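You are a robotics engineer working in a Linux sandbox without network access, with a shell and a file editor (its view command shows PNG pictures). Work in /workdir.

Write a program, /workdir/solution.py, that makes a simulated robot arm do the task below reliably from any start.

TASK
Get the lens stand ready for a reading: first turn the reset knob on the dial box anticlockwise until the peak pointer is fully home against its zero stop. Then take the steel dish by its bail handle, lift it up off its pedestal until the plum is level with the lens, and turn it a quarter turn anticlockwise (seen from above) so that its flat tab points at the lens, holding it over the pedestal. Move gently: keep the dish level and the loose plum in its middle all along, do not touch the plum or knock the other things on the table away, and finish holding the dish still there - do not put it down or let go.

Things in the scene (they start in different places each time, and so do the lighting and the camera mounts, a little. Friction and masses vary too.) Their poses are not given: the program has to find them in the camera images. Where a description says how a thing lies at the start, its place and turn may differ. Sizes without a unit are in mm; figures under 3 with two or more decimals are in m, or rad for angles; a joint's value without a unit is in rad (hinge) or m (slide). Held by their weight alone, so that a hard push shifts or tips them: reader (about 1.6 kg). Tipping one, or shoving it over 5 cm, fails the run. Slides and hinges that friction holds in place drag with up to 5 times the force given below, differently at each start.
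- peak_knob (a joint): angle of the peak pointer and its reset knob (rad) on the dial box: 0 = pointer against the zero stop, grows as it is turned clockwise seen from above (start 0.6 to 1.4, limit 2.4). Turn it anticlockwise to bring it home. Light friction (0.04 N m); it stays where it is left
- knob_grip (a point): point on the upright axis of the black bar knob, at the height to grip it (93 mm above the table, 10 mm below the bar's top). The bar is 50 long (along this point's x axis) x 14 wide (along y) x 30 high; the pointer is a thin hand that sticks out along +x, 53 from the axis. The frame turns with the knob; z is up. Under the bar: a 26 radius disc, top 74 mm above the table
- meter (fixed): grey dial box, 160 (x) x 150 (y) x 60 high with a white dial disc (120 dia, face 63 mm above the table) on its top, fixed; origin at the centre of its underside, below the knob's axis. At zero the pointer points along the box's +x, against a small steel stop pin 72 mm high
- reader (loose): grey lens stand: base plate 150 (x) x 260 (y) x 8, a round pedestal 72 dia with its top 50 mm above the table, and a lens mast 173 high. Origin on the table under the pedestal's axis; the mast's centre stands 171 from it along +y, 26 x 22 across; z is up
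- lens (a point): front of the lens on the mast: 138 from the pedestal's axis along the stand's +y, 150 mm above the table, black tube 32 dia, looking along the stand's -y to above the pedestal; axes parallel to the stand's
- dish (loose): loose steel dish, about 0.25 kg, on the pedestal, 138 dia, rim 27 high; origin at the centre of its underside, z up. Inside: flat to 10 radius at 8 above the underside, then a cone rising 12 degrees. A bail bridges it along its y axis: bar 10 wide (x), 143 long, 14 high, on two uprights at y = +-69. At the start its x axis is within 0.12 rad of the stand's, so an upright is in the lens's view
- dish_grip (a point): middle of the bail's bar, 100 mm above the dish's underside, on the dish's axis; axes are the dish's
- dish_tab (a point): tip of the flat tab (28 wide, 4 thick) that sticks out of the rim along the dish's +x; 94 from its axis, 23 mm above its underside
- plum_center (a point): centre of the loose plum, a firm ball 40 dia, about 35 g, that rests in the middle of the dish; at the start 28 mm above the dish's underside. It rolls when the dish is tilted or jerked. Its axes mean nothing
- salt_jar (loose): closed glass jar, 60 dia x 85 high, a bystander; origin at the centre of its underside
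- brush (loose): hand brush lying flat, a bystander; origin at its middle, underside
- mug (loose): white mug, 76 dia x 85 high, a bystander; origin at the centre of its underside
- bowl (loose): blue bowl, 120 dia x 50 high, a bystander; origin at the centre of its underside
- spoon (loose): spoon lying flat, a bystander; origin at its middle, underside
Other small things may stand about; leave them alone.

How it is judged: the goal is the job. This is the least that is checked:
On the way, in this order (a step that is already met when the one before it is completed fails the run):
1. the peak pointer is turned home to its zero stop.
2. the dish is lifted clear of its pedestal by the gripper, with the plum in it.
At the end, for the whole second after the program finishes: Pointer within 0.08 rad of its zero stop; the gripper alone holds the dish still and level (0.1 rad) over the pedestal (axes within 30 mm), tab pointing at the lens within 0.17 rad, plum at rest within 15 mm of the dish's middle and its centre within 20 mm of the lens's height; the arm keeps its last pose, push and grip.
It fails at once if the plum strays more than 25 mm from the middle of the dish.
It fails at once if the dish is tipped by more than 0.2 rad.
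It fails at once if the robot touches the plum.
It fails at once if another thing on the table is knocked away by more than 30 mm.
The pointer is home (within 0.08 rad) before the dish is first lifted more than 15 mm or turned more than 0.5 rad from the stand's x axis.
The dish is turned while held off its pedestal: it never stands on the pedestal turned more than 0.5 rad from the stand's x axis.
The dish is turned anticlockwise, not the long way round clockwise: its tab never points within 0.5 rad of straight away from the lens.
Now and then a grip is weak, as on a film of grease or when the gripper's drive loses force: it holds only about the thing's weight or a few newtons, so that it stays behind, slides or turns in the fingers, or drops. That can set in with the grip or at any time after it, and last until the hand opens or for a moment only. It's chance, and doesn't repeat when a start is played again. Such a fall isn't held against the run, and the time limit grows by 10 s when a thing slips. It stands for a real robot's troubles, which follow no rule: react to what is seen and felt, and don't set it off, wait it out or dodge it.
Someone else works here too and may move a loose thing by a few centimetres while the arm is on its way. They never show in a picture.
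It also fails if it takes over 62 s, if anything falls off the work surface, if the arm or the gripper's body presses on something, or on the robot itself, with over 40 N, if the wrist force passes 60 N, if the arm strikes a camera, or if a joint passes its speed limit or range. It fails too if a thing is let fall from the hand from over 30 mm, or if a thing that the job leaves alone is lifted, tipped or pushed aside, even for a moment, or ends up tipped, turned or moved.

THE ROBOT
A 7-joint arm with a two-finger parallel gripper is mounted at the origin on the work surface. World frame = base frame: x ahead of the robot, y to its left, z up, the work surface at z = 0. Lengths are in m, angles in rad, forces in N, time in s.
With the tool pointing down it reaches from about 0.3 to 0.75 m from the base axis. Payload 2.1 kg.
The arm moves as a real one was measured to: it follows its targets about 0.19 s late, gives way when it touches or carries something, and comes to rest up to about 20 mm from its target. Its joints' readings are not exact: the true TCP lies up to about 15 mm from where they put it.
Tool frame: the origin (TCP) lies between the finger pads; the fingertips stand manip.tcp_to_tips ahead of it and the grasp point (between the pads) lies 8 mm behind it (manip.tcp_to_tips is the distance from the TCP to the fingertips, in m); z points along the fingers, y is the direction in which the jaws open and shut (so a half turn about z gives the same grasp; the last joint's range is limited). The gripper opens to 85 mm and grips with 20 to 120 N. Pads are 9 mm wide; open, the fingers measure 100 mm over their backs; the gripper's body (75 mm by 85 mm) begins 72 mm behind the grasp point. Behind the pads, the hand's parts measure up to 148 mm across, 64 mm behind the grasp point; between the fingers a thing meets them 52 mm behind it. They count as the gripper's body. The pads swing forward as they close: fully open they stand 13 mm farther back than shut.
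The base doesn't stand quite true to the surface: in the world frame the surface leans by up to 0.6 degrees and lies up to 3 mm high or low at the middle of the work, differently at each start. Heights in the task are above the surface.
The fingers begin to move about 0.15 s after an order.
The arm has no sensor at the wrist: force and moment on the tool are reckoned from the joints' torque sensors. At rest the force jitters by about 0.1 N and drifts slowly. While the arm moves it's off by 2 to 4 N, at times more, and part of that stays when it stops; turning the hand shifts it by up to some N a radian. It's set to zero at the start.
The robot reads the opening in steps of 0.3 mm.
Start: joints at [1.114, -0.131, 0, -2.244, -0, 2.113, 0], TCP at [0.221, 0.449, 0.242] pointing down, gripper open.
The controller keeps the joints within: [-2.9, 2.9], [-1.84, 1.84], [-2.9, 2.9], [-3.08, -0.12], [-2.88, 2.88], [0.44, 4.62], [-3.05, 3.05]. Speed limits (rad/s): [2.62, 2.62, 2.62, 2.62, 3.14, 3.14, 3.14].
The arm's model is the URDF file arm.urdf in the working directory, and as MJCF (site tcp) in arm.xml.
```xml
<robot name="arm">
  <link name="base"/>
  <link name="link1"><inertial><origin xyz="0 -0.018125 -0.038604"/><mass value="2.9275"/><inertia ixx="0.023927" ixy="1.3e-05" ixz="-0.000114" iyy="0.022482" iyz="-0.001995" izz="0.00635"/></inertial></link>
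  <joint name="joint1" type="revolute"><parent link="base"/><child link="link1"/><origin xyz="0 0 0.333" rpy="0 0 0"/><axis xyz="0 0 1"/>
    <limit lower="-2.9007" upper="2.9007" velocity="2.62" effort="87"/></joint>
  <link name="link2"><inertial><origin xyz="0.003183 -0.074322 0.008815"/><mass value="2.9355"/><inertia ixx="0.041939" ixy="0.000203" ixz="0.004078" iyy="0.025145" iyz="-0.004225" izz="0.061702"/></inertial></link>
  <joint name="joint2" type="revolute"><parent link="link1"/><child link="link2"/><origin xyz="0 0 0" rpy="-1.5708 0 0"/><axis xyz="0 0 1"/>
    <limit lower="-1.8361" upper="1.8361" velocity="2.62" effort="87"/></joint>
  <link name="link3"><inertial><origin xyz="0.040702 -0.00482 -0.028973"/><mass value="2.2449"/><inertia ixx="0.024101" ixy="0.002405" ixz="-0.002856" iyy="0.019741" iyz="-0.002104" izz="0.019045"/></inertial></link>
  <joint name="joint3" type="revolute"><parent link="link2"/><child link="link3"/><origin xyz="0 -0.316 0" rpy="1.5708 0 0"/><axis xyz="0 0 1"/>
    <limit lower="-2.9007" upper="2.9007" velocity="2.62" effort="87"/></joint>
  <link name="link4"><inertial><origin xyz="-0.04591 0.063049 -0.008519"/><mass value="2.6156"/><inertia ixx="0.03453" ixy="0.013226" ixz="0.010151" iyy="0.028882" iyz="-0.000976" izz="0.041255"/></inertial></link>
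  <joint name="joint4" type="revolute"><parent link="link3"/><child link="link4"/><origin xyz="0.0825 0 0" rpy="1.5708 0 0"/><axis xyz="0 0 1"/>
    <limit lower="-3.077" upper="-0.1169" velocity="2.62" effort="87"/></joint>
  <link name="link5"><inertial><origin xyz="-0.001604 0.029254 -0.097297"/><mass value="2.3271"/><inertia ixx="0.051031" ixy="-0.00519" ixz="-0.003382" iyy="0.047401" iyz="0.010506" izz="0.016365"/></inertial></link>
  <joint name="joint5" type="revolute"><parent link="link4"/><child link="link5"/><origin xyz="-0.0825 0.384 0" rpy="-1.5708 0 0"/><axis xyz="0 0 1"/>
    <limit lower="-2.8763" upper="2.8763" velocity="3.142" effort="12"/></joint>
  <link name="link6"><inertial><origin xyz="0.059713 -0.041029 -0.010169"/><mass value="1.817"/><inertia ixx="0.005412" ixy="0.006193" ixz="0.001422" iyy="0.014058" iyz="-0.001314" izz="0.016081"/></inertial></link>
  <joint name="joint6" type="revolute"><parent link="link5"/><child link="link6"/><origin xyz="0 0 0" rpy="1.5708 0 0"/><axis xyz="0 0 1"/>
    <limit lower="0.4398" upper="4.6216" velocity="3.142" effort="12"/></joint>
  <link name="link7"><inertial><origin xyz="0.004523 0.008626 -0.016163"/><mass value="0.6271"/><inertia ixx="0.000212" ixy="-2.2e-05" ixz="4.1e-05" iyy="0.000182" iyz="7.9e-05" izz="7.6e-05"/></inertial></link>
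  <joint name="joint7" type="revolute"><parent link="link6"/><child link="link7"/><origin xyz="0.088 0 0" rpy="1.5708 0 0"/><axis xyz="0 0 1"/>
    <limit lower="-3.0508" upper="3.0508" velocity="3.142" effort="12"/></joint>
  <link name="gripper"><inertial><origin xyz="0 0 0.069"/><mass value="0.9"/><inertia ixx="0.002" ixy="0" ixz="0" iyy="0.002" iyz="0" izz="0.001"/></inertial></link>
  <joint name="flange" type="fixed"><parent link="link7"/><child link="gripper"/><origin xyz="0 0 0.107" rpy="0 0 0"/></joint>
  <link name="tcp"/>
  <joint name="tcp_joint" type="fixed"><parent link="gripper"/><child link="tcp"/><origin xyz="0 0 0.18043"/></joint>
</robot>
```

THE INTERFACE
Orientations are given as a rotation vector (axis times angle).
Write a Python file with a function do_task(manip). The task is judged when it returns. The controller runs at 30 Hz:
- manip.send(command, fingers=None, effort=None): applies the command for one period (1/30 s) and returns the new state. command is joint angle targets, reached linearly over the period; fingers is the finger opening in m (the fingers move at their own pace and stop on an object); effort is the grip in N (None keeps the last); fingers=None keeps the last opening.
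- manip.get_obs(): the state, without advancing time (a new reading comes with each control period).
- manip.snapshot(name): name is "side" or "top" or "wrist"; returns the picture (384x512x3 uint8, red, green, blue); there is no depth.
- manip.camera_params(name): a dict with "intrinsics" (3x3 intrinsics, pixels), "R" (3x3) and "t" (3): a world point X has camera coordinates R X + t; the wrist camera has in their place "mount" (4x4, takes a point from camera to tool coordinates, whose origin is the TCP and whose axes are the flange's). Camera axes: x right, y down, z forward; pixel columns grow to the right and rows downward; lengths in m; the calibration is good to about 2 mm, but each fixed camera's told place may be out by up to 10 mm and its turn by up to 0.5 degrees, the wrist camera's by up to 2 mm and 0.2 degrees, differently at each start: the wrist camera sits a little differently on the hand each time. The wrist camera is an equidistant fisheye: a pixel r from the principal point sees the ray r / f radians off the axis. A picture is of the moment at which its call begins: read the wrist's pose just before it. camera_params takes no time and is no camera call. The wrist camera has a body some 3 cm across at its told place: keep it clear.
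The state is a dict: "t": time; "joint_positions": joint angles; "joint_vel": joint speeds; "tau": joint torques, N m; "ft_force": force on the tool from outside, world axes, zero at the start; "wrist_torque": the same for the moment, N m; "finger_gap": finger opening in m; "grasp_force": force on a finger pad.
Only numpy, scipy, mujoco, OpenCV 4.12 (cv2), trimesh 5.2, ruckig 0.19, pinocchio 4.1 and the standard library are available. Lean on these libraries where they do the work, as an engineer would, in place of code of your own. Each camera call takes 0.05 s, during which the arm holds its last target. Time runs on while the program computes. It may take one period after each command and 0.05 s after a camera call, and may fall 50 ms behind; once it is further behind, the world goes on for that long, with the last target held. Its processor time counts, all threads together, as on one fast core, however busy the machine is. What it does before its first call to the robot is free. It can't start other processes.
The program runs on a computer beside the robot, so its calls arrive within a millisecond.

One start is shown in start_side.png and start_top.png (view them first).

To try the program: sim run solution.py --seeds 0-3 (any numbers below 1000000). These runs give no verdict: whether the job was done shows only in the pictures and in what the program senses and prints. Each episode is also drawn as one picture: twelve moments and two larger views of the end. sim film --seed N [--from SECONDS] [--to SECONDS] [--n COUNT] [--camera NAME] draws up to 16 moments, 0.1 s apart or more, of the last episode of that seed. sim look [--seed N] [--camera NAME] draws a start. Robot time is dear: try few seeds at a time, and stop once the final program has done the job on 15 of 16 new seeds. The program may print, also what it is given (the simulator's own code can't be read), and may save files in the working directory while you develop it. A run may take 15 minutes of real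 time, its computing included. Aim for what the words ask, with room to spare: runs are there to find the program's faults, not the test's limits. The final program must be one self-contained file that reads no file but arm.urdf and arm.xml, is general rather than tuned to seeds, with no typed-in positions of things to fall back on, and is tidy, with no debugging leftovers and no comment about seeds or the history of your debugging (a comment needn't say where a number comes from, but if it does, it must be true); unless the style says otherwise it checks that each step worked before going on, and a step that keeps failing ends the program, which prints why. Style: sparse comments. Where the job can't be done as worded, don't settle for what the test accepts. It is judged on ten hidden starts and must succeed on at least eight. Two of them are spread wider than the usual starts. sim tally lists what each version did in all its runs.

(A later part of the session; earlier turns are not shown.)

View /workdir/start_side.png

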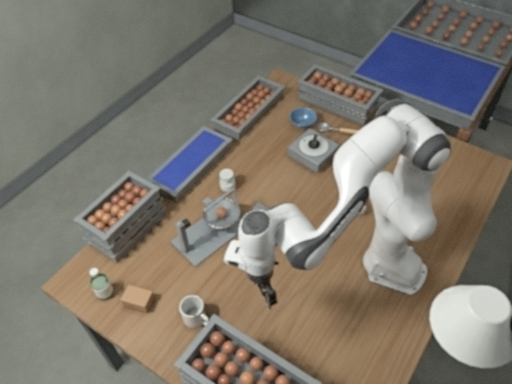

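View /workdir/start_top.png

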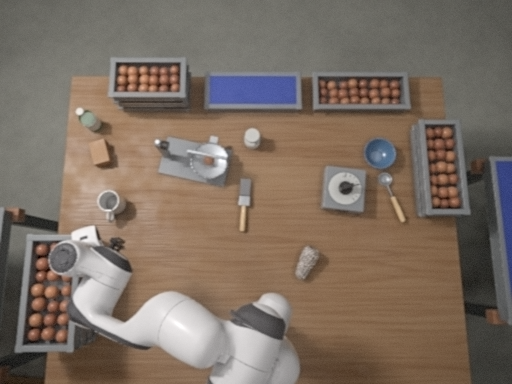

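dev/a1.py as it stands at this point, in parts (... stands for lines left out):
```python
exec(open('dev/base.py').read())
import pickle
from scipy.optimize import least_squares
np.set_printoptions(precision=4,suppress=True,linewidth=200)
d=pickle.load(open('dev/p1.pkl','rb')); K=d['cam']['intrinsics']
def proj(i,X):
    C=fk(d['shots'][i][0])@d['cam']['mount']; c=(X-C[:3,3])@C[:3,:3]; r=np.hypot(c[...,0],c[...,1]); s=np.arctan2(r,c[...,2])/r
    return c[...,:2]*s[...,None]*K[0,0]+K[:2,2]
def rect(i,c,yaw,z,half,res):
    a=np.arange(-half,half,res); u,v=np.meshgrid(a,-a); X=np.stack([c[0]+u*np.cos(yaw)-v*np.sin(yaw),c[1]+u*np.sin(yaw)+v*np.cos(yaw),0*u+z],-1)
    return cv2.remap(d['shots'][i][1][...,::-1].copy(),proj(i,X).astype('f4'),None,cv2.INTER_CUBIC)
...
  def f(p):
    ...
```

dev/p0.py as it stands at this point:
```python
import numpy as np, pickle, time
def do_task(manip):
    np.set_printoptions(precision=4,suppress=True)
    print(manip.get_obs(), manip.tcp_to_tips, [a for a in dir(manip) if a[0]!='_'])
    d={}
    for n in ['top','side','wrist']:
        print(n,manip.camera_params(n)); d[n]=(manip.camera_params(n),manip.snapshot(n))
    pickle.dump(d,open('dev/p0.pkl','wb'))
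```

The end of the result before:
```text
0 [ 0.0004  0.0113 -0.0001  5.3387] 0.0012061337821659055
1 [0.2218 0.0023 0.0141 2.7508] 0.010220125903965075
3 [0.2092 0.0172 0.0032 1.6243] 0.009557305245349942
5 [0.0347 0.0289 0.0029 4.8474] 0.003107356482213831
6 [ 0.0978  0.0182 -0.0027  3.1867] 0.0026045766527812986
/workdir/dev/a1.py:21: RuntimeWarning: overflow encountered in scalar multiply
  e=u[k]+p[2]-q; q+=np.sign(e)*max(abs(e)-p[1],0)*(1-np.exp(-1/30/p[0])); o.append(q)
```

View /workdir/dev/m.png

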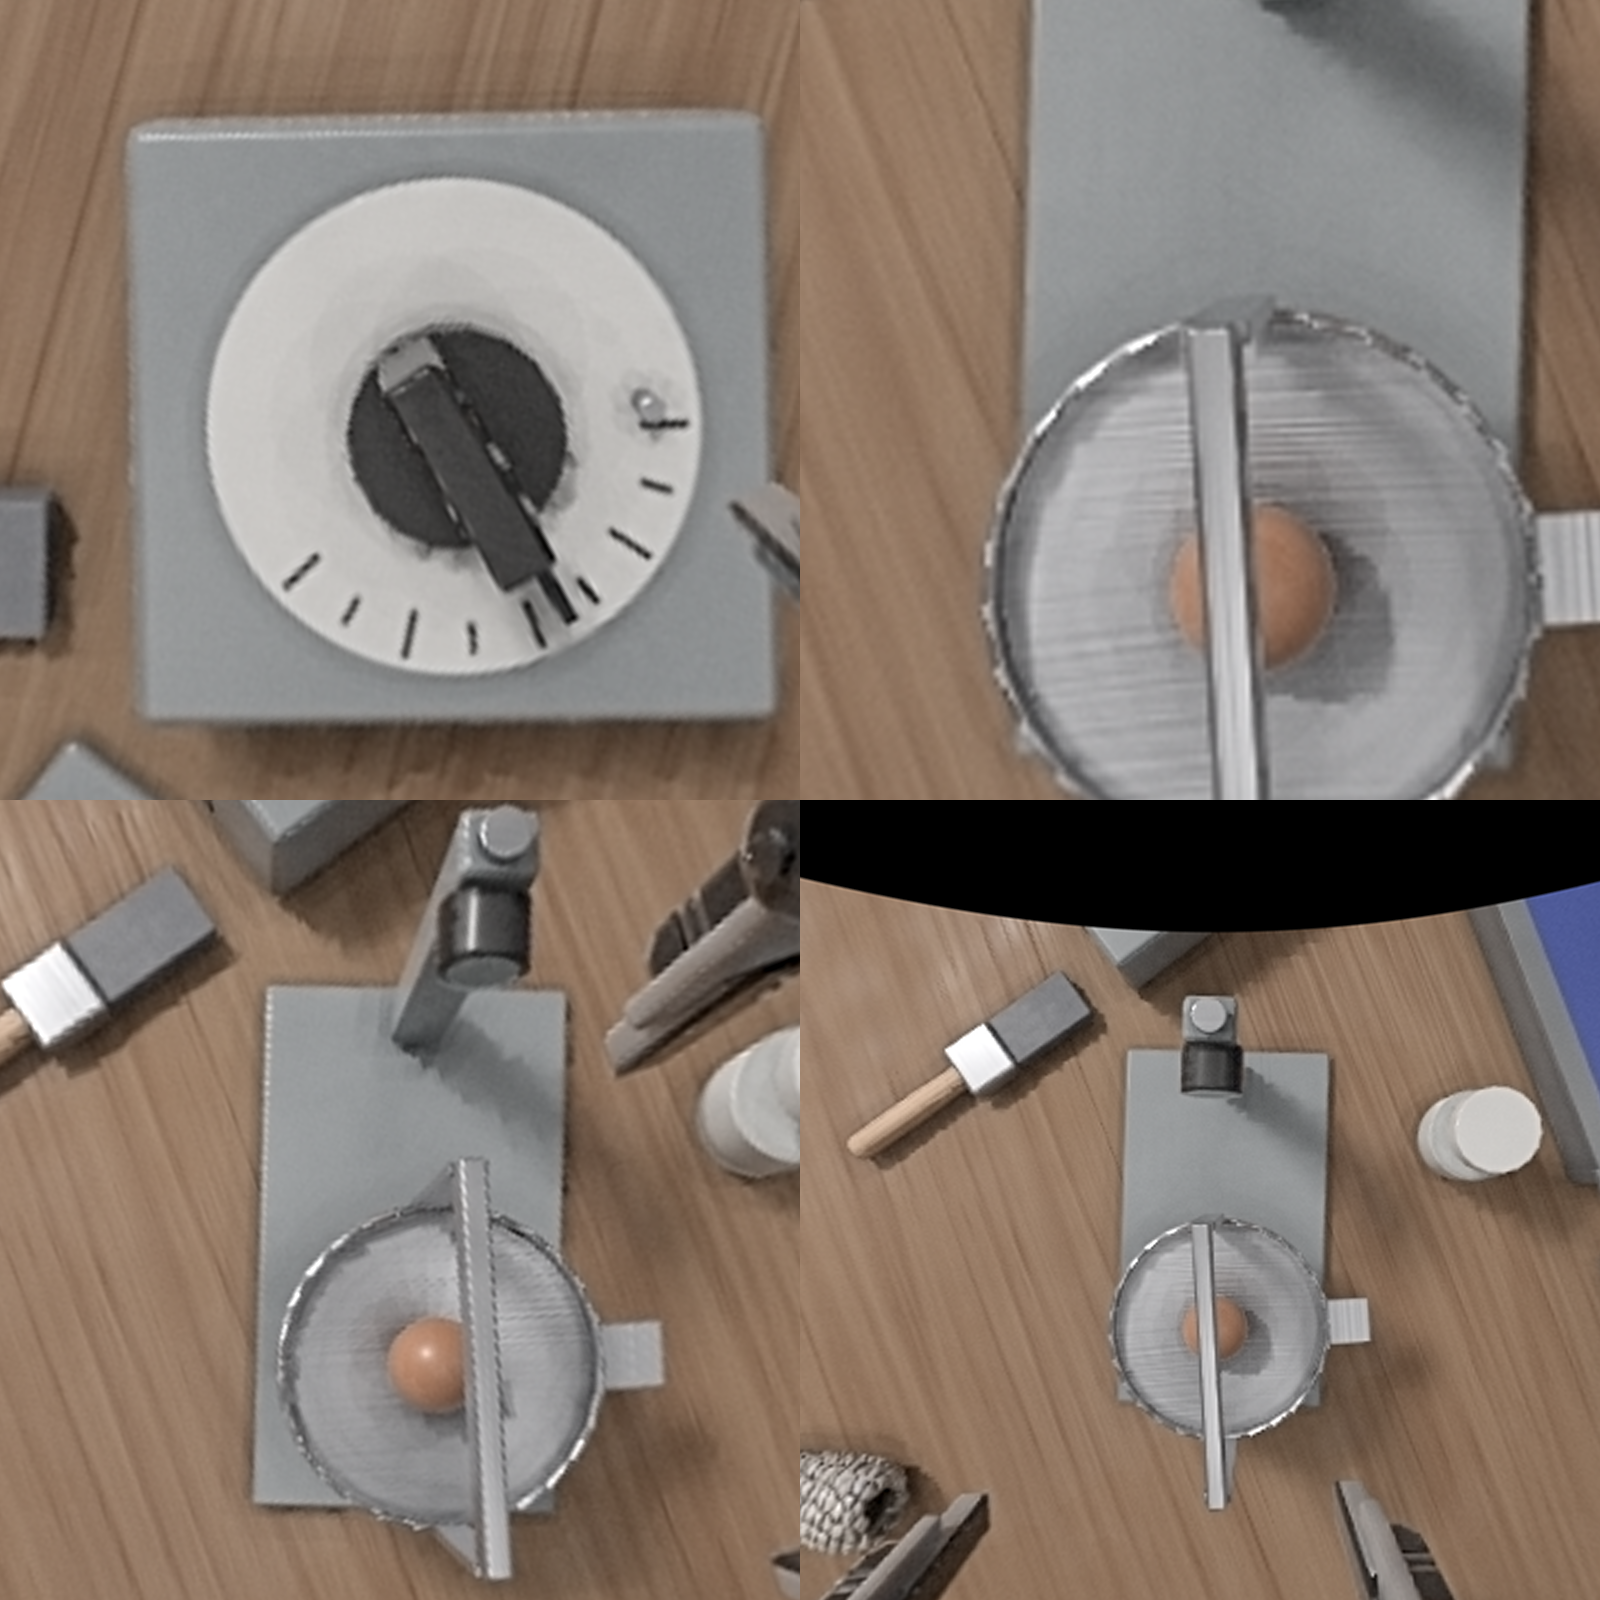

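```bash
cd /workdir; python -c "import mujoco;print(mujoco.__version__,mujoco.mj_multiRay.__doc__)"
cat > dev/vision.py <<'E'
"""Turn the peak pointer home, then lift the dish and turn its tab to the lens."""
import itertools

import cv2
import mujoco
import numpy as np
from scipy.spatial.transform import Rotation

cv2.setNumThreads(1)

DIAL_Z, DIAL_RADIUS, POINTER_Z = 0.063, 0.060, 0.068
KNOB_TCP_Z = 0.094  # keeps the fingertips clear of the disc under the bar
PEDESTAL_Z, LENS_Z = 0.050, 0.150
RIM_Z, RIM_RADIUS, BAIL_Z, PLUM_Z = 0.027, 0.069, 0.100, 0.028
PLATE_Y, PLATE_Z = 0.060, 0.008


class Failure(Exception):
    pass


# ---------------------------------------------------------------- geometry

def pose(position=(0, 0, 0), yaw=0.0):
    T = np.eye(4)
    T[:2, :2] = [[np.cos(yaw), -np.sin(yaw)], [np.sin(yaw), np.cos(yaw)]]
    T[:3, 3] = position
    return T


def apply(T, points):
    return np.asarray(points) @ T[:3, :3].T + T[:3, 3]


def yaw_of(T):
    return np.arctan2(T[1, 0], T[0, 0])


def tilt_of(T):
    return np.arccos(min(1.0, abs(T[2, 2])))


def wrap(angle):
    return (angle + np.pi) % (2 * np.pi) - np.pi


def line(a, b, step=0.004):
    """Edge samples as rows of (point, tangent)."""
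    a, b = np.array(a, float), np.array(b, float)
    length = np.linalg.norm(b - a)
    n = max(3, int(length / step))
    s = (np.arange(n)[:, None] + 1) / (n + 1)
    return np.hstack([a + s * (b - a), np.tile((b - a) / length, (n, 1))])


def rectangle(x0, x1, y0, y1, z, step=0.004):
    c = [(x0, y0, z), (x1, y0, z), (x1, y1, z), (x0, y1, z)]
    return np.vstack([line(c[i - 1], c[i], step) for i in range(4)])


def circle(radius, z, n):
    a = np.linspace(0, 2 * np.pi, n, endpoint=False)
    c, s = np.cos(a), np.sin(a)
    return np.column_stack([radius * c, radius * s, z + 0 * a, -s, c, 0 * a])


class Part:
    """A rigid thing: the edges to match in a picture and the solids that hide edges."""

    def __init__(self, edges, solids):
        edges = np.vstack(edges)
        self.points, self.tangents = edges[:, :3], edges[:, 3:]
        geoms = "".join('<geom type="%s" size="%s" pos="%s"/>' % s for s in solids)
        self.model = mujoco.MjModel.from_xml_string(f"<mujoco><worldbody>{geoms}</worldbody></mujoco>")
        self.data = mujoco.MjData(self.model)
        mujoco.mj_forward(self.model, self.data)

    def hides(self, T, eye, points):
        inverse = np.linalg.inv(T)
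        eye = apply(inverse, eye)
        rays = apply(inverse, points) - eye
        length = np.linalg.norm(rays, axis=1)
        hit, distance = np.zeros(len(rays), np.int32), np.zeros(len(rays))
        mujoco.mj_multiRay(self.model, self.data, eye, (rays / length[:, None]).ravel(),
                           None, 1, -1, hit, distance, None, len(rays), 10.0)
        return (hit >= 0) & (distance < length - 0.002)


METER = Part(
    [circle(DIAL_RADIUS, DIAL_Z, 90), circle(0.026, 0.074, 30),
     rectangle(-0.08, 0.08, -0.075, 0.075, 0.059, 0.008)],
    [("cylinder", ".012 .015", "0 0 .088")])
STAND = Part(
    [rectangle(-0.075, 0.075, PLATE_Y - 0.13, PLATE_Y + 0.13, PLATE_Z, 0.005)],
    [("box", ".015 .013 .09", "0 .171 .09"), ("box", ".017 .012 .017", "0 .149 .15")])
DISH = Part(
    [circle(RIM_RADIUS - 0.0005, RIM_Z, 90),
     rectangle(-0.005, 0.005, -0.0715, 0.0715, BAIL_Z + 0.0065, 0.003),
     line((-0.005, -0.066, BAIL_Z - 0.007), (-0.005, 0.066, BAIL_Z - 0.007), 0.005),
     line((0.005, -0.066, BAIL_Z - 0.007), (0.005, 0.066, BAIL_Z - 0.007), 0.005),
     line((0.072, -0.014, 0.025), (0.094, -0.014, 0.025), 0.002),
     line((0.072, 0.014, 0.025), (0.094, 0.014, 0.025), 0.002),
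     line((0.094, -0.014, 0.025), (0.094, 0.014, 0.025), 0.002)],
    [("cylinder", ".069 .0135", "0 0 .0135"), ("box", ".005 .0715 .007", "0 0 .1"),
     ("box", ".005 .0025 .035", "0 .069 .06"), ("box", ".005 .0025 .035", "0 -.069 .06"),
     ("box", ".013 .014 .002", ".081 0 .023")])


# ------------------------------------------------------------------ vision

def sample(image, uv):
    flat = uv.reshape(-1, uv.shape[-2], 2).astype(np.float32)
    values = cv2.remap(image, flat, None, cv2.INTER_LINEAR)
    return values.reshape(uv.shape[:-1] + image.shape[2:])


def grid(half_x, half_y, step):
    nx, ny = round(half_x / step), round(half_y / step)
    return np.meshgrid(np.arange(-nx, nx + 1) * step, np.arange(-ny, ny + 1) * step, indexing="ij")


def warmth(rgb):
    """High on wood and on the plum, near zero on grey, white and black."""
    return (rgb[..., 0] - rgb[..., 2]) / (rgb.sum(-1) + 30)


def contrast(image, inside, outside):
    kernel = inside / inside.sum() - outside / outside.sum()
    return cv2.filter2D(image, -1, kernel.astype(np.float32), borderType=cv2.BORDER_REPLICATE)


class View:
    """A picture with its camera; `camera` takes camera coordinates to the world."""

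    def __init__(self, image, intrinsics, camera, fisheye):
        self.image = image.astype(np.float32)
        self.focal, self.centre = np.diag(intrinsics)[:2], intrinsics[:2, 2]
        self.camera, self.fisheye = camera, fisheye

    def project(self, points):
        c = (points - self.camera[:3, 3]) @ self.camera[:3, :3]
        if self.fisheye:
            r = np.hypot(c[..., 0], c[..., 1]) + 1e-12
            scale = np.arctan2(r, c[..., 2]) / r
        else:
            scale = 1 / c[..., 2]
        return c[..., :2] * scale[..., None] * self.focal + self.centre

    def plane(self, T, x, y, z):
        """The picture resampled on the plane at height z of frame T."""
        return sample(self.image, self.project(apply(T, np.stack([x, y, z + 0 * x], -1))))


def survey(view):
    """Rough poses of the dial box and the stand from an overhead picture."""
    step, frame = 0.005, pose((0.53, 0, 0))
    x, y = grid(0.34, 0.66, step)
    reachable = (np.abs(np.hypot(x + frame[0, 3], y) - 0.53) < 0.25) & (np.abs(x) < 0.23)
    wood = np.median(warmth(view.plane(frame, x, y, 0.0))[reachable])

    def grey(z):
        w = warmth(view.plane(frame, x, y, z)) / wood
        return np.clip(1.6 - 2 * np.abs(w), 0, 1)

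    def best(score):
        i = np.unravel_index(np.argmax(np.where(reachable, score, -9)), score.shape)
        return score[i], apply(frame, (x[i], y[i], 0))

    r = np.hypot(*grid(0.12, 0.12, step))
    light = np.log(view.plane(frame, x, y, DIAL_Z).mean(-1) + 10)
    face = (r > 0.034) & (r < 0.056)
    dial = (np.minimum(contrast(light, face, r < 0.02), 3 * contrast(light, face, (r > 0.064) & (r < 0.075)))
            .clip(max=0.8) + contrast(grey(DIAL_Z), r < 0.074, r > 0.105))
    dial_score, dial_at = best(dial)

    away = np.hypot(x + frame[0, 3] - dial_at[0], y - dial_at[1]) > 0.12
    plum = contrast(grey(PEDESTAL_Z + PLUM_Z), (r > 0.03) & (r < 0.062), r < 0.018)
    plate, found = grey(PLATE_Z), []
    u, v = grid(0.24, 0.24, step)
    for yaw in np.arange(-np.pi, np.pi, np.pi / 18):
        c, s = np.cos(yaw), np.sin(yaw)
        out = np.maximum(np.abs(c * u + s * v) - 0.075, np.abs(c * v - s * u - PLATE_Y) - 0.13)
        score, at = best((contrast(plate, out < 0, (out > 0.005) & (out < 0.035)) + plum) * away)
        found.append((score, yaw, at))
    stand_score, yaw, stand_at = max(found, key=lambda f: f[0])
    return pose(dial_at), pose(stand_at, yaw), dial_score, stand_score


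class WristView(View):
    """A wrist picture in which known parts are located by their edges."""

    def __init__(self, image, params, tool, gap):
        super().__init__(image, params["intrinsics"], tool @ params["mount"], True)
        self.tool = tool
        rgb = cv2.GaussianBlur(self.image, (0, 0), 0.8)
        red, green, blue = cv2.split(rgb)
        light = (red + green + blue) / 3
        channels = cv2.merge([light, red - blue]) / float(np.median(light[:240:4, ::4]))
        self.gradient = cv2.merge([cv2.Sobel(channels, -1, 1, 0, scale=1 / 8),
                                   cv2.Sobel(channels, -1, 0, 1, scale=1 / 8)])
        self.clear = self.clear_of_hand(gap)

    def clear_of_hand(self, gap):
        mask = np.zeros(self.image.shape[:2], np.uint8)
        mask[4:, 4:-4] = 1
        tip = 0.013 - 0.013 * (gap / 0.085) ** 2
        knuckle = self.project(apply(self.tool, (-0.012, 0, tip - 0.05)))
        mask[int(knuckle[1]):] = 0
        for side in (-1, 1):
            corners = [(x * half, side * (gap / 2 + y), z)
                       for z, half, back in ((tip, 0.008, 0.011), (tip - 0.05, 0.02, 0.035))
                       for x, y in itertools.product((-1, 1), (-0.003, back))]
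            hull = cv2.convexHull(self.project(apply(self.tool, corners)).astype(np.int32))
            cv2.fillConvexPoly(mask, hull, 0)
        return mask

    def outline(self, points, tangents):
        """Pixels and unit normals of edge samples."""
        uv = self.project(points)
        d = self.project(points + 1e-4 * tangents) - uv
        return uv, d[..., ::-1] * (-1, 1) / np.linalg.norm(d, axis=-1, keepdims=True)

    def strength(self, uv, normal):
        """Edge strength across the normal, 0 to 1, less that of edges that run another way."""
        g = sample(self.gradient, uv)
        nx, ny = normal[..., :1], normal[..., 1:]
        across = np.linalg.norm(g[..., :2] * nx + g[..., 2:] * ny, axis=-1)
        along = np.linalg.norm(g[..., :2] * ny - g[..., 2:] * nx, axis=-1)
        return np.maximum(across - along, 0) / (across + 0.05)

    def visible(self, part, T, others=()):
        points = apply(T, part.points)
        seen = sample(self.clear, self.project(points)) > 0
        for solid, at in ((part, T), *others):
            seen &= ~solid.hides(at, self.camera[:3, 3], points)
        return seen

    def match(self, part, poses, keep=slice(None), slack=1):
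        """Mean edge strength, within `slack` pixels of the part's edges, for each pose."""
        poses = np.array(poses)
        turn = poses[:, :3, :3].transpose(0, 2, 1)
        uv, normal = self.outline(part.points[keep] @ turn + poses[:, None, :3, 3], part.tangents[keep] @ turn)
        return np.max([self.strength(uv + s * normal, normal) for s in range(-slack, slack + 1)], 0).mean(-1)

    def find_circle(self, near, z, radius, span):
        """The frame `near`, shifted to the best circle on its plane at height z."""
        step = 0.002
        x, y = grid(span + radius, span + radius, step)
        rgb = self.plane(near, x, y, z)
        channels = cv2.GaussianBlur(cv2.merge([rgb.mean(-1), rgb[..., 0] - rgb[..., 2]]), (0, 0), 0.8)
        g = cv2.Sobel(channels, -1, 0, 1) + 1j * cv2.Sobel(channels, -1, 1, 0)
        field = (g * g).sum(-1)
        field /= np.abs(field) + (0.2 * np.median(rgb)) ** 2
        u, v = grid(radius + 0.006, radius + 0.006, step)
        ring = np.exp(2j * np.arctan2(v, u) - ((np.hypot(u, v) - radius) / 0.003) ** 2)
        score = sum(cv2.filter2D(f(field).astype(np.float32), -1, f(ring)) for f in (np.real, np.imag))
        i = np.unravel_index(np.argmax(np.where(np.hypot(x, y) < span, score, -np.inf)), score.shape)
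        return near @ pose((x[i], y[i], 0))

    def fit(self, part, T, others=(), widths=(6, 4, 3, 2, 2), pivot_z=0.0, lean=0.01, rise=0.01):
        """Refine a pose; `lean` and `rise` say how far it is expected to tip and change height."""
        seen = self.visible(part, T, others)
        if seen.sum() < 25:
            return T, 0.0
        stiffness = 1 / np.array([0.05, 0.05, rise, lean, lean, 0.5]) ** 2
        total = np.zeros(6)
        for width in widths:
            points, pivot = apply(T, part.points[seen]), apply(T, (0, 0, pivot_z))
            uv, normal = self.outline(points, part.tangents[seen] @ T[:3, :3].T)
            offsets = np.arange(-width, width + 0.1, 0.5)
            profile = self.strength(uv[:, None] + offsets[:, None] * normal[:, None], normal[:, None])
            profile *= np.exp(-0.25 * (offsets / width) ** 2)
            peak = offsets[profile.argmax(1)]
            near = profile ** 4 * (np.abs(offsets - peak[:, None]) <= 1) + 1e-12
            miss = near @ offsets / near.sum(1)
            slope = np.stack([((self.project(points + 1e-5 * e) - uv) * normal).sum(1) / 1e-5
                              for e in np.eye(3)], 1)
            J = np.hstack([slope, np.cross(points - pivot, slope)])
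            change = np.zeros(6)
            for scale in (width, width / 2, width / 3):
                weight = 0.5 * profile.max(1) / (1 + ((miss - J @ change) / scale) ** 2)
                change = np.linalg.solve((J.T * weight) @ J + np.diag(stiffness),
                                         (J.T * weight) @ miss - stiffness * total)
            total += change
            move = np.eye(4)
            move[:3, :3] = Rotation.from_rotvec(change[3:]).as_matrix()
            move[:3, 3] = pivot + change[:3] - move[:3, :3] @ pivot
            T = move @ T
        return T, self.match(part, [T], seen)[0]

    def dark_spoke(self, T, angles, radii, z, flank):
        """How much darker than its flanks a radial line on the dial is, at each angle."""
        a = angles[:, None]
        light = [self.plane(T, radii * np.cos(a) - s * np.sin(a), radii * np.sin(a) + s * np.cos(a), z)
                 .mean(-1) + 1 for s in (0, -flank, flank)]
        return (1 - 2 * light[0] / (light[1] + light[2])).mean(1)


def find_meter(view, near):
    """The dial box's pose, the pointer's angle from its stop, and whether both are sure."""
    T = view.find_circle(near, DIAL_Z, DIAL_RADIUS, 0.06)
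    yaws = np.arange(0, 2 * np.pi, 0.05)
    T = T @ pose(yaw=yaws[view.match(METER, [T @ pose(yaw=a) for a in yaws], slack=2).argmax()])
    T, _ = view.fit(METER, T, pivot_z=DIAL_Z)

    # The box is nearly square: its scale, a tick every 0.3 rad, shows which side is +x.
    ticks, radii = -0.3 * np.arange(9), np.linspace(0.051, 0.056, 5)
    yaws = (np.arange(4)[:, None] * np.pi / 2 + np.linspace(-0.06, 0.06, 13)).ravel()
    scale = view.dark_spoke(T, (yaws[:, None] + ticks).ravel(), radii, DIAL_Z, 0.004).reshape(len(yaws), -1)
    T, quality = view.fit(METER, T @ pose(yaw=yaws[scale.mean(1).argmax()]), widths=(4, 3, 2), pivot_z=DIAL_Z)

    angles = np.arange(-0.3, 2.6, 0.005)
    hand = view.dark_spoke(T, -angles, np.linspace(0.032, 0.045, 14), POINTER_Z, 0.005)
    crest = np.maximum(hand - 0.6 * hand.max(), 0) * (np.abs(angles - angles[hand.argmax()]) < 0.1) + 1e-12
    return T, crest @ angles / crest.sum(), (quality, scale.mean(1).max(), hand.max())


def find_dish(view, near):
    T = view.find_circle(near, RIM_Z, RIM_RADIUS - 0.001, 0.075)
    yaws = np.arange(0, 2 * np.pi, 0.04)
    score = view.match(DISH, [T @ pose(yaw=a) for a in yaws], slack=2)
    starts = itertools.product(yaws[score.argmax()] + np.array([0, np.pi]), (-0.008, 0, 0.008))
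    T, _ = max((view.fit(DISH, T @ pose((0, 0, dz), a), pivot_z=RIM_Z) for a, dz in starts), key=lambda f: f[1])
    return view.fit(DISH, T, widths=(3, 2, 2), pivot_z=RIM_Z)


def find_stand(view, near, dish):
    hidden_by = [(DISH, dish)]
    shifts = np.arange(-0.048, 0.049, 0.008)
    poses = [near @ pose((x, y, 0), a) for x in shifts for y in shifts for a in np.arange(-0.24, 0.25, 0.06)]
    score = view.match(STAND, poses, slice(None, None, 4), slack=2)
    fits = [view.fit(STAND, poses[i], hidden_by, (8, 5, 3, 2), lean=0.003, rise=0.002) for i in np.argsort(score)[-4:]]
    return max(fits, key=lambda f: f[1])
E
cat > dev/t1.py <<'E'
exec(open('dev/base.py').read()); exec(open('dev/vision.py').read())
import pickle,time
np.set_printoptions(precision=4,suppress=True,linewidth=200)
cp=pickle.load(open('dev/p0.pkl','rb'))['top'][0]; C=np.eye(4);C[:3,:3]=cp['R'].T;C[:3,3]=-cp['R'].T@cp['t']
ims=[]
for s in range(24):
    im=cv2.imread(f'dev/looks/top_{s}.png'); v=View(im[...,::-1],cp['intrinsics'],C,False); t=time.time(); m,st,a,b=survey(v); print(s,m[:2,3],st[:2,3],round(yaw_of(st),2),round(a,2),round(b,2),round(time.time()-t,2))
d=pickle.load(open('dev/p1.pkl','rb'))
def draw(v,items):
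    im=cv2.resize(v.image[...,::-1].astype('u1'),None,fx=3,fy=3,interpolation=cv2.INTER_CUBIC); im[cv2.resize(v.clear,None,fx=3,fy=3)==0,0]=160
    for p,T,o in items:
        for u in v.project(apply(T,p.points[v.visible(p,T,o)])): cv2.circle(im,tuple(np.round(u*3+1).astype(int)),1,(0,0,255),-1)
    return im[:950,400:1200]
for i,(q,im) in enumerate(d['shots']):
    if i==0: continue
    v=WristView(im,d['cam'],fk(q),[0,.085,.085,.05,.05,.085,.085,.085,.045,.01][i]); t=time.time()
    if i<5:
        T,a,ql=find_meter(v,pose((.58,.19,0))); print(i,T[:3,3],Rotation.from_matrix(T[:3,:3]).as_rotvec(),a,ql,time.time()-t); ims.append(draw(v,[(METER,T,())]))
    else:
        T,ql=find_dish(v,pose((.51,-.13,.05))); t1=time.time()-t; S,qs=find_stand(v,pose((T[0,3],T[1,3],T[2,3]-.05),-.3),T)
        print(i,T[:3,3],Rotation.from_matrix(T[:3,:3]).as_rotvec(),ql,t1,'|',(np.linalg.inv(S)@T)[:3,3],yaw_of(S),qs,time.time()-t); ims.append(draw(v,[(DISH,T,()),(STAND,S,[(DISH,T)])]))
cv2.imwrite('dev/m.png',np.vstack([np.hstack([ims[2],ims[6]]),np.hstack([ims[7],ims[8]])]))
E
python dev/t1.py
```

```text
3.10.0 mj_multiRay(m: mujoco._structs.MjModel, d: mujoco._structs.MjData, pnt: typing.Annotated[numpy.typing.NDArray[numpy.float64], "[3, 1]"], vec: typing.Annotated[numpy.typing.NDArray[numpy.float64], "[m, 1]"], geomgroup: typing.Annotated[numpy.typing.NDArray[numpy.uint8], "[6, 1]"] | None, flg_static: bool, bodyexclude: typing.SupportsInt | typing.SupportsIndex, geomid: typing.Annotated[numpy.typing.NDArray[numpy.int32], "[m, 1]", "flags.writeable"], dist: typing.Annotated[numpy.typing.NDArray[numpy.float64], "[m, 1]", "flags.writeable"], normal: typing.Annotated[numpy.typing.NDArray[numpy.float64], "[m, 1]", "flags.writeable"] | None, nray: typing.SupportsInt | typing.SupportsIndex, cutoff: typing.SupportsFloat | typing.SupportsIndex) -> None

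Intersect multiple rays emanating from a single point, compute normals if given. Similar semantics to mj_ray, but vec, normal and dist are arrays. Geoms further than cutoff are ignored.

0 [0.605 0.18 ] [ 0.53  -0.155] -0.35 1.73 1.81 0.11
1 [ 0.575 -0.145] [0.565 0.155] 0.35 1.79 1.8 0.11
2 [0.47  0.165] [ 0.57 -0.28] -0.17 1.72 1.77 0.11
3 [ 0.48 -0.36] [0.495 0.28 ] -0.0 1.76 1.6 0.11
4 [0.53  0.185] [ 0.57 -0.18] -0.35 1.77 1.8 0.11
5 [ 0.53  -0.325] [0.545 0.25 ] -0.17 1.74 1.69 0.11
6 [0.48  0.305] [ 0.455 -0.175] -0.17 1.79 1.73 0.11
7 [ 0.49  -0.215] [0.545 0.25 ] -0.35 1.79 1.64 0.11
8 [0.565 0.27 ] [ 0.505 -0.255] 0.17 1.79 1.55 0.11
9 [ 0.52  -0.325] [0.475 0.295] 0.17 1.77 1.71 0.11
10 [0.54 0.26] [ 0.585 -0.265] -0.35 1.79 1.83 0.11
11 [0.385 0.18 ] [ 0.565 -0.215] -0.52 1.79 1.77 0.11
12 [ 0.465 -0.275] [0.515 0.25 ] -0.17 1.73 1.62 0.11
13 [ 0.64  -0.215] [0.405 0.295] -0.17 1.79 1.19 0.11
14 [ 0.625 -0.2  ] [0.62 0.2 ] 0.17 1.65 1.77 0.11
15 [0.555 0.315] [ 0.515 -0.35 ] -0.35 1.8 1.63 0.11
16 [ 0.41  -0.135] [0.445 0.31 ] -0.17 1.8 1.56 0.11
17 [0.48 0.25] [ 0.445 -0.32 ] -0.17 1.62 1.74 0.11
18 [ 0.445 -0.175] [0.55  0.125] -0.35 1.79 1.59 0.11
19 [ 0.41  -0.125] [0.395 0.275] -0.35 1.8 1.46 0.1
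20 [ 0.42 -0.11] [0.52  0.265] -0.0 1.79 1.74 0.11
21 [0.53 0.41] [ 0.52  -0.185] -0.17 1.52 1.82 0.11
22 [ 0.615 -0.18 ] [0.485 0.31 ] -0.0 1.65 1.57 0.11
23 [0.54  0.235] [ 0.53  -0.325] -0.35 1.8 1.71 0.15
1 [0.6092 0.1699 0.0048] [-0.0015 -0.0011  0.3144] 1.0332515538160447 (np.float64(0.7405790625244989), np.float32(0.44418785), np.float32(0.6432805)) 0.026314973831176758
2 [0.608  0.1719 0.0069] [-0.0037 -0.0059  0.318 ] 1.0179675398185037 (np.float64(0.7326458269770898), np.float32(0.45691305), np.float32(0.5652033)) 0.02471017837524414
3 [0.6066 0.1733 0.0054] [-0.0057 -0.0002  0.3231] 0.9631192413058947 (np.float64(0.7294132337576048), np.float32(0.36659527), np.float32(0.7388506)) 0.02387213706970215
4 [0.6098 0.1682 0.0055] [-0.0029 -0.0027  0.314 ] 1.0355059989005388 (np.float64(0.7400443933269206), np.float32(0.48461956), np.float32(0.6574318)) 0.024708271026611328
5 [ 0.5304 -0.1708  0.0486] [-0.0045 -0.0137 -0.2558] 0.5711615464755839 0.051656246185302734 | [0.0043 0.0009 0.05  ] -0.35398367554886306 0.7326932358574167 0.09865617752075195
6 [ 0.529  -0.1703  0.0501] [ 0.0004 -0.034  -0.2818] 0.6318951683854729 0.051061391830444336 | [0.0032 0.0036 0.0504] -0.3567993215755003 0.7055476652246424 0.09941458702087402
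7 [ 0.5293 -0.1678  0.0497] [ 0.0037 -0.0374 -0.2824] 0.6639214844244421 0.05333447456359863 | [0.0031 0.0036 0.0501] -0.35249330461079 0.7178442135678829 0.10247325897216797
8 [ 0.5299 -0.1663  0.0491] [ 0.0058 -0.043  -0.2869] 0.675065911337137 0.05063986778259277 | [0.0035 0.0034 0.0497] -0.3496854988890291 0.7488972654888127 0.09929800033569336
9 [ 0.5271 -0.1679  0.0455] [-0.0034 -0.0097 -0.3382] 0.4082960168201595 0.051590681076049805 | [ 0.0009 -0.0001  0.047 ] -0.3519924057481883 0.7329579741747142 0.10026693344116211
```

View /workdir/dev/m.png

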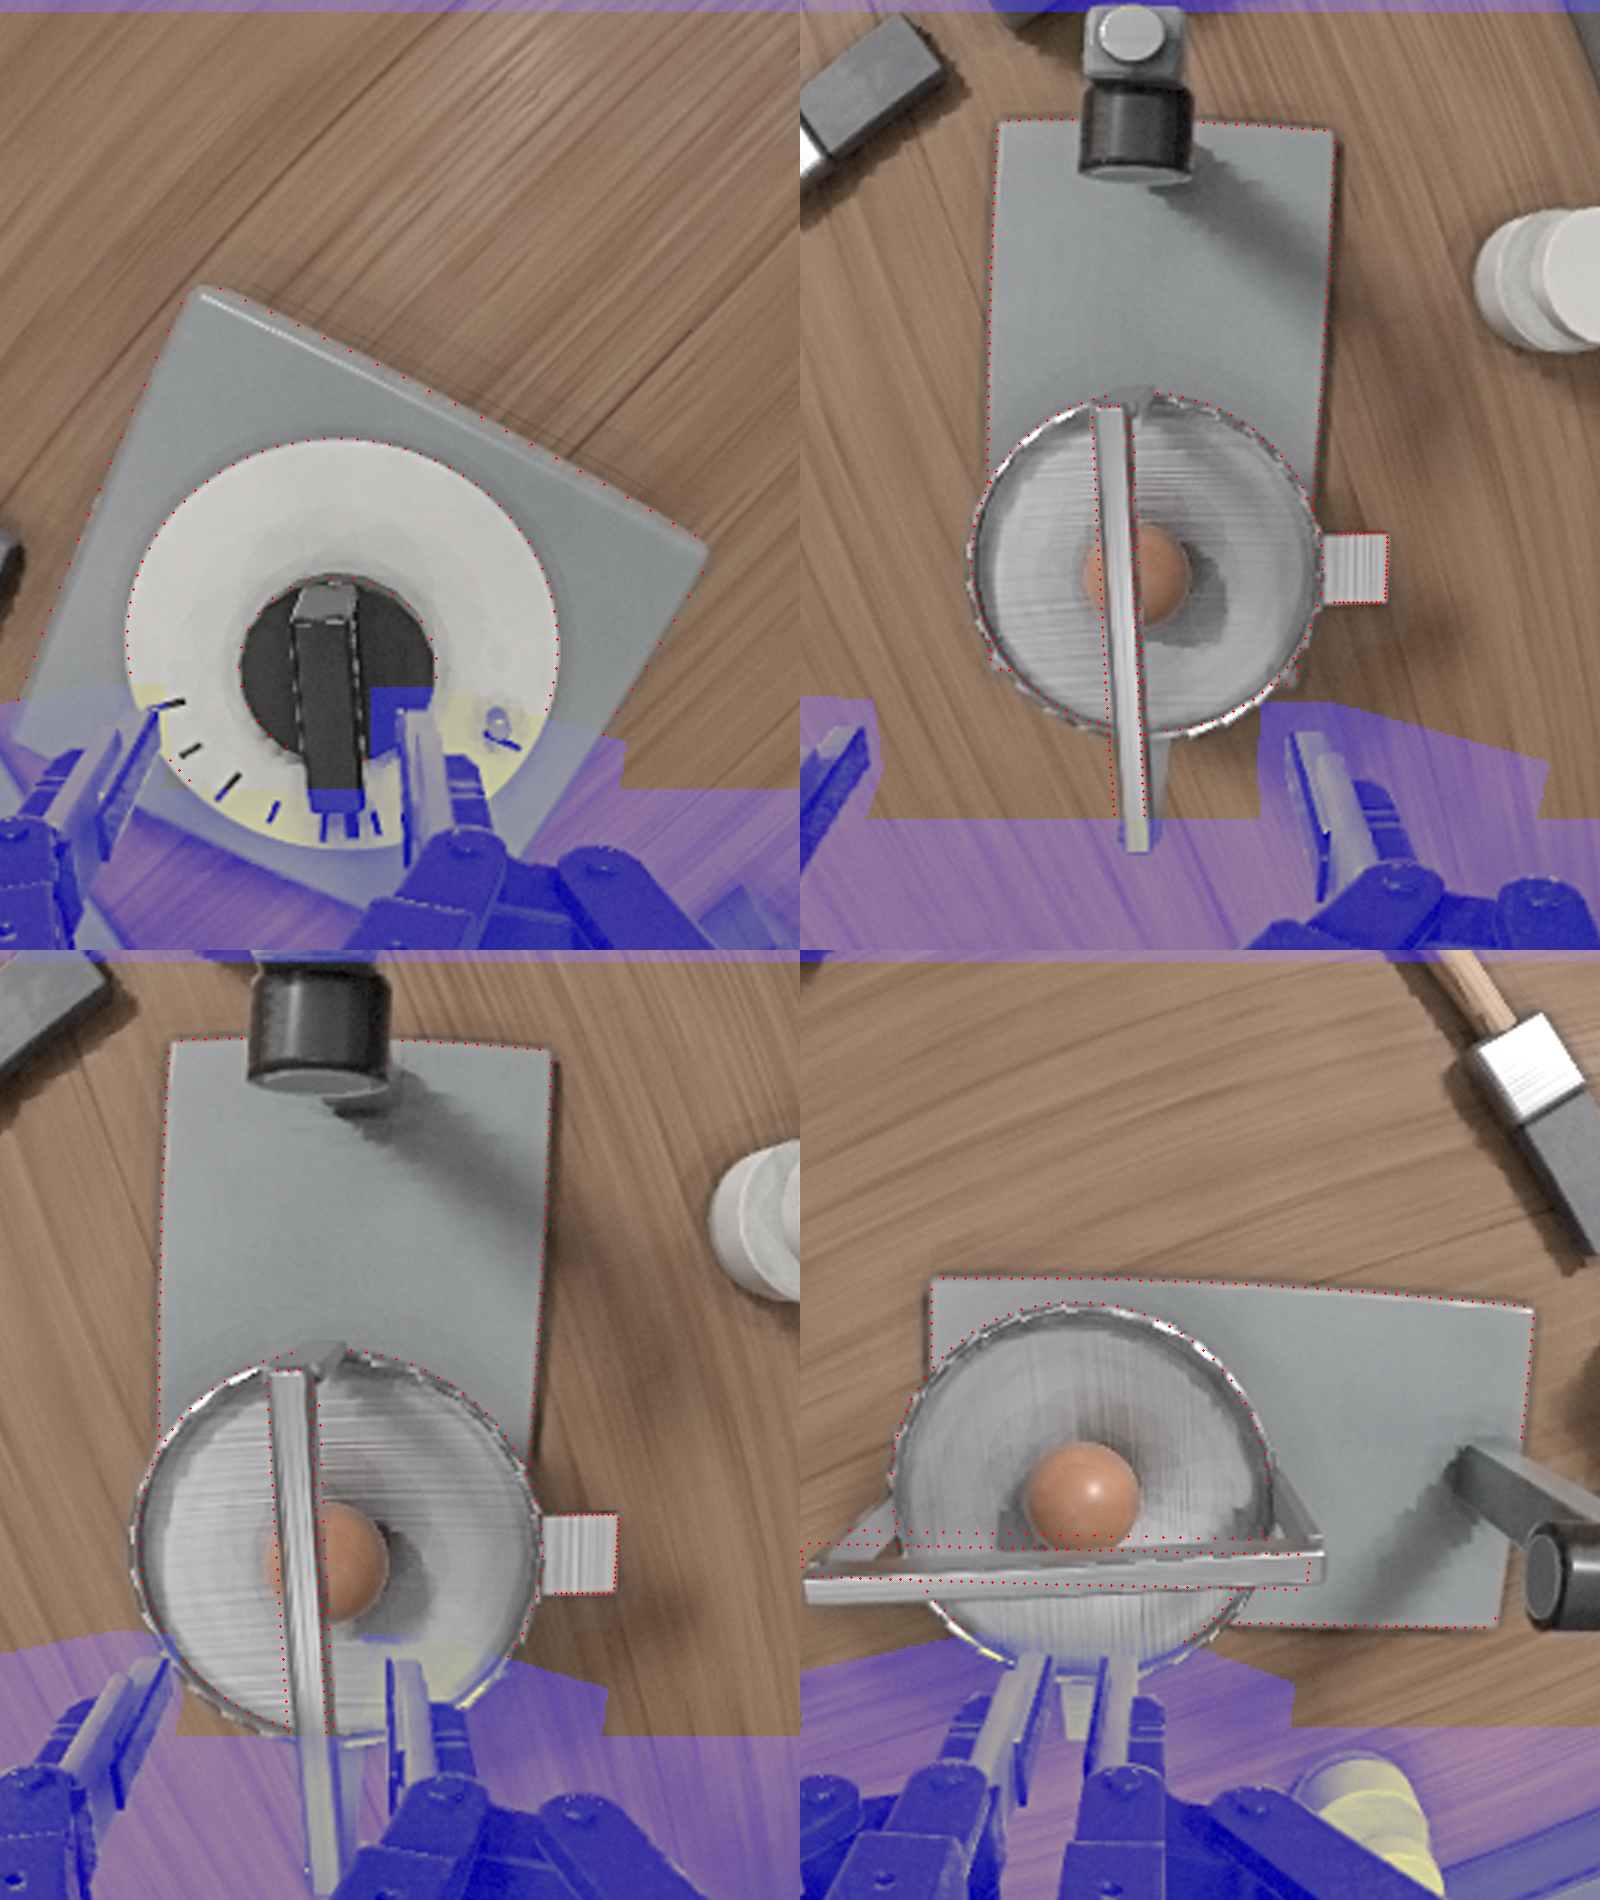

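```bash
cd /workdir; cat > dev/t2.py <<'E'
exec(open('dev/base.py').read()); exec(open('dev/vision.py').read())
import pickle,time
np.set_printoptions(precision=4,suppress=True,linewidth=200)
d=pickle.load(open('dev/p1.pkl','rb'));ims=[]
for i in [5,7,8,9]:
    q,im=d['shots'][i]
    v=WristView(im,d['cam'],fk(q),[0,.085,.085,.05,.05,.085,.085,.085,.045,.01][i])
    T,ql=find_dish(v,pose((.51,-.13,.05))); S,qs=find_stand(v,pose((T[0,3],T[1,3],T[2,3]-.05),-.3),T)
    S,qs=v.fit(STAND,S,[(DISH,T)],lean=.02,rise=.02); print(S[:3,3],Rotation.from_matrix(S[:3,:3]).as_rotvec())
    T=S@pose((0,0,.05),.078)
    k=5;c=v.project(apply(T,(0,0,.06))).astype(int)-95
    im=cv2.resize(im[c[1]:c[1]+190,c[0]:c[0]+190,::-1],None,fx=k,fy=k,interpolation=cv2.INTER_CUBIC)
    for u in v.project(apply(T,DISH.points[v.visible(DISH,T)])): cv2.circle(im,tuple(np.round((u-c)*k+2).astype(int)),1,(0,0,255),-1)
    ims.append(im)
cv2.imwrite('dev/m.png',np.vstack([np.hstack(ims[:2]),np.hstack(ims[2:])]))
E
python dev/t2.py
```

View /workdir/dev/m.png

```text
[ 0.5261 -0.1702 -0.001 ] [-0.0027 -0.0047 -0.3543]
[ 0.525  -0.17   -0.0002] [-0.0036 -0.003  -0.3542]
[ 0.5255 -0.1684  0.0002] [-0.0046 -0.0018 -0.3498]
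[ 0.5263 -0.1675  0.0002] [-0.0026 -0.0054 -0.3504]
```

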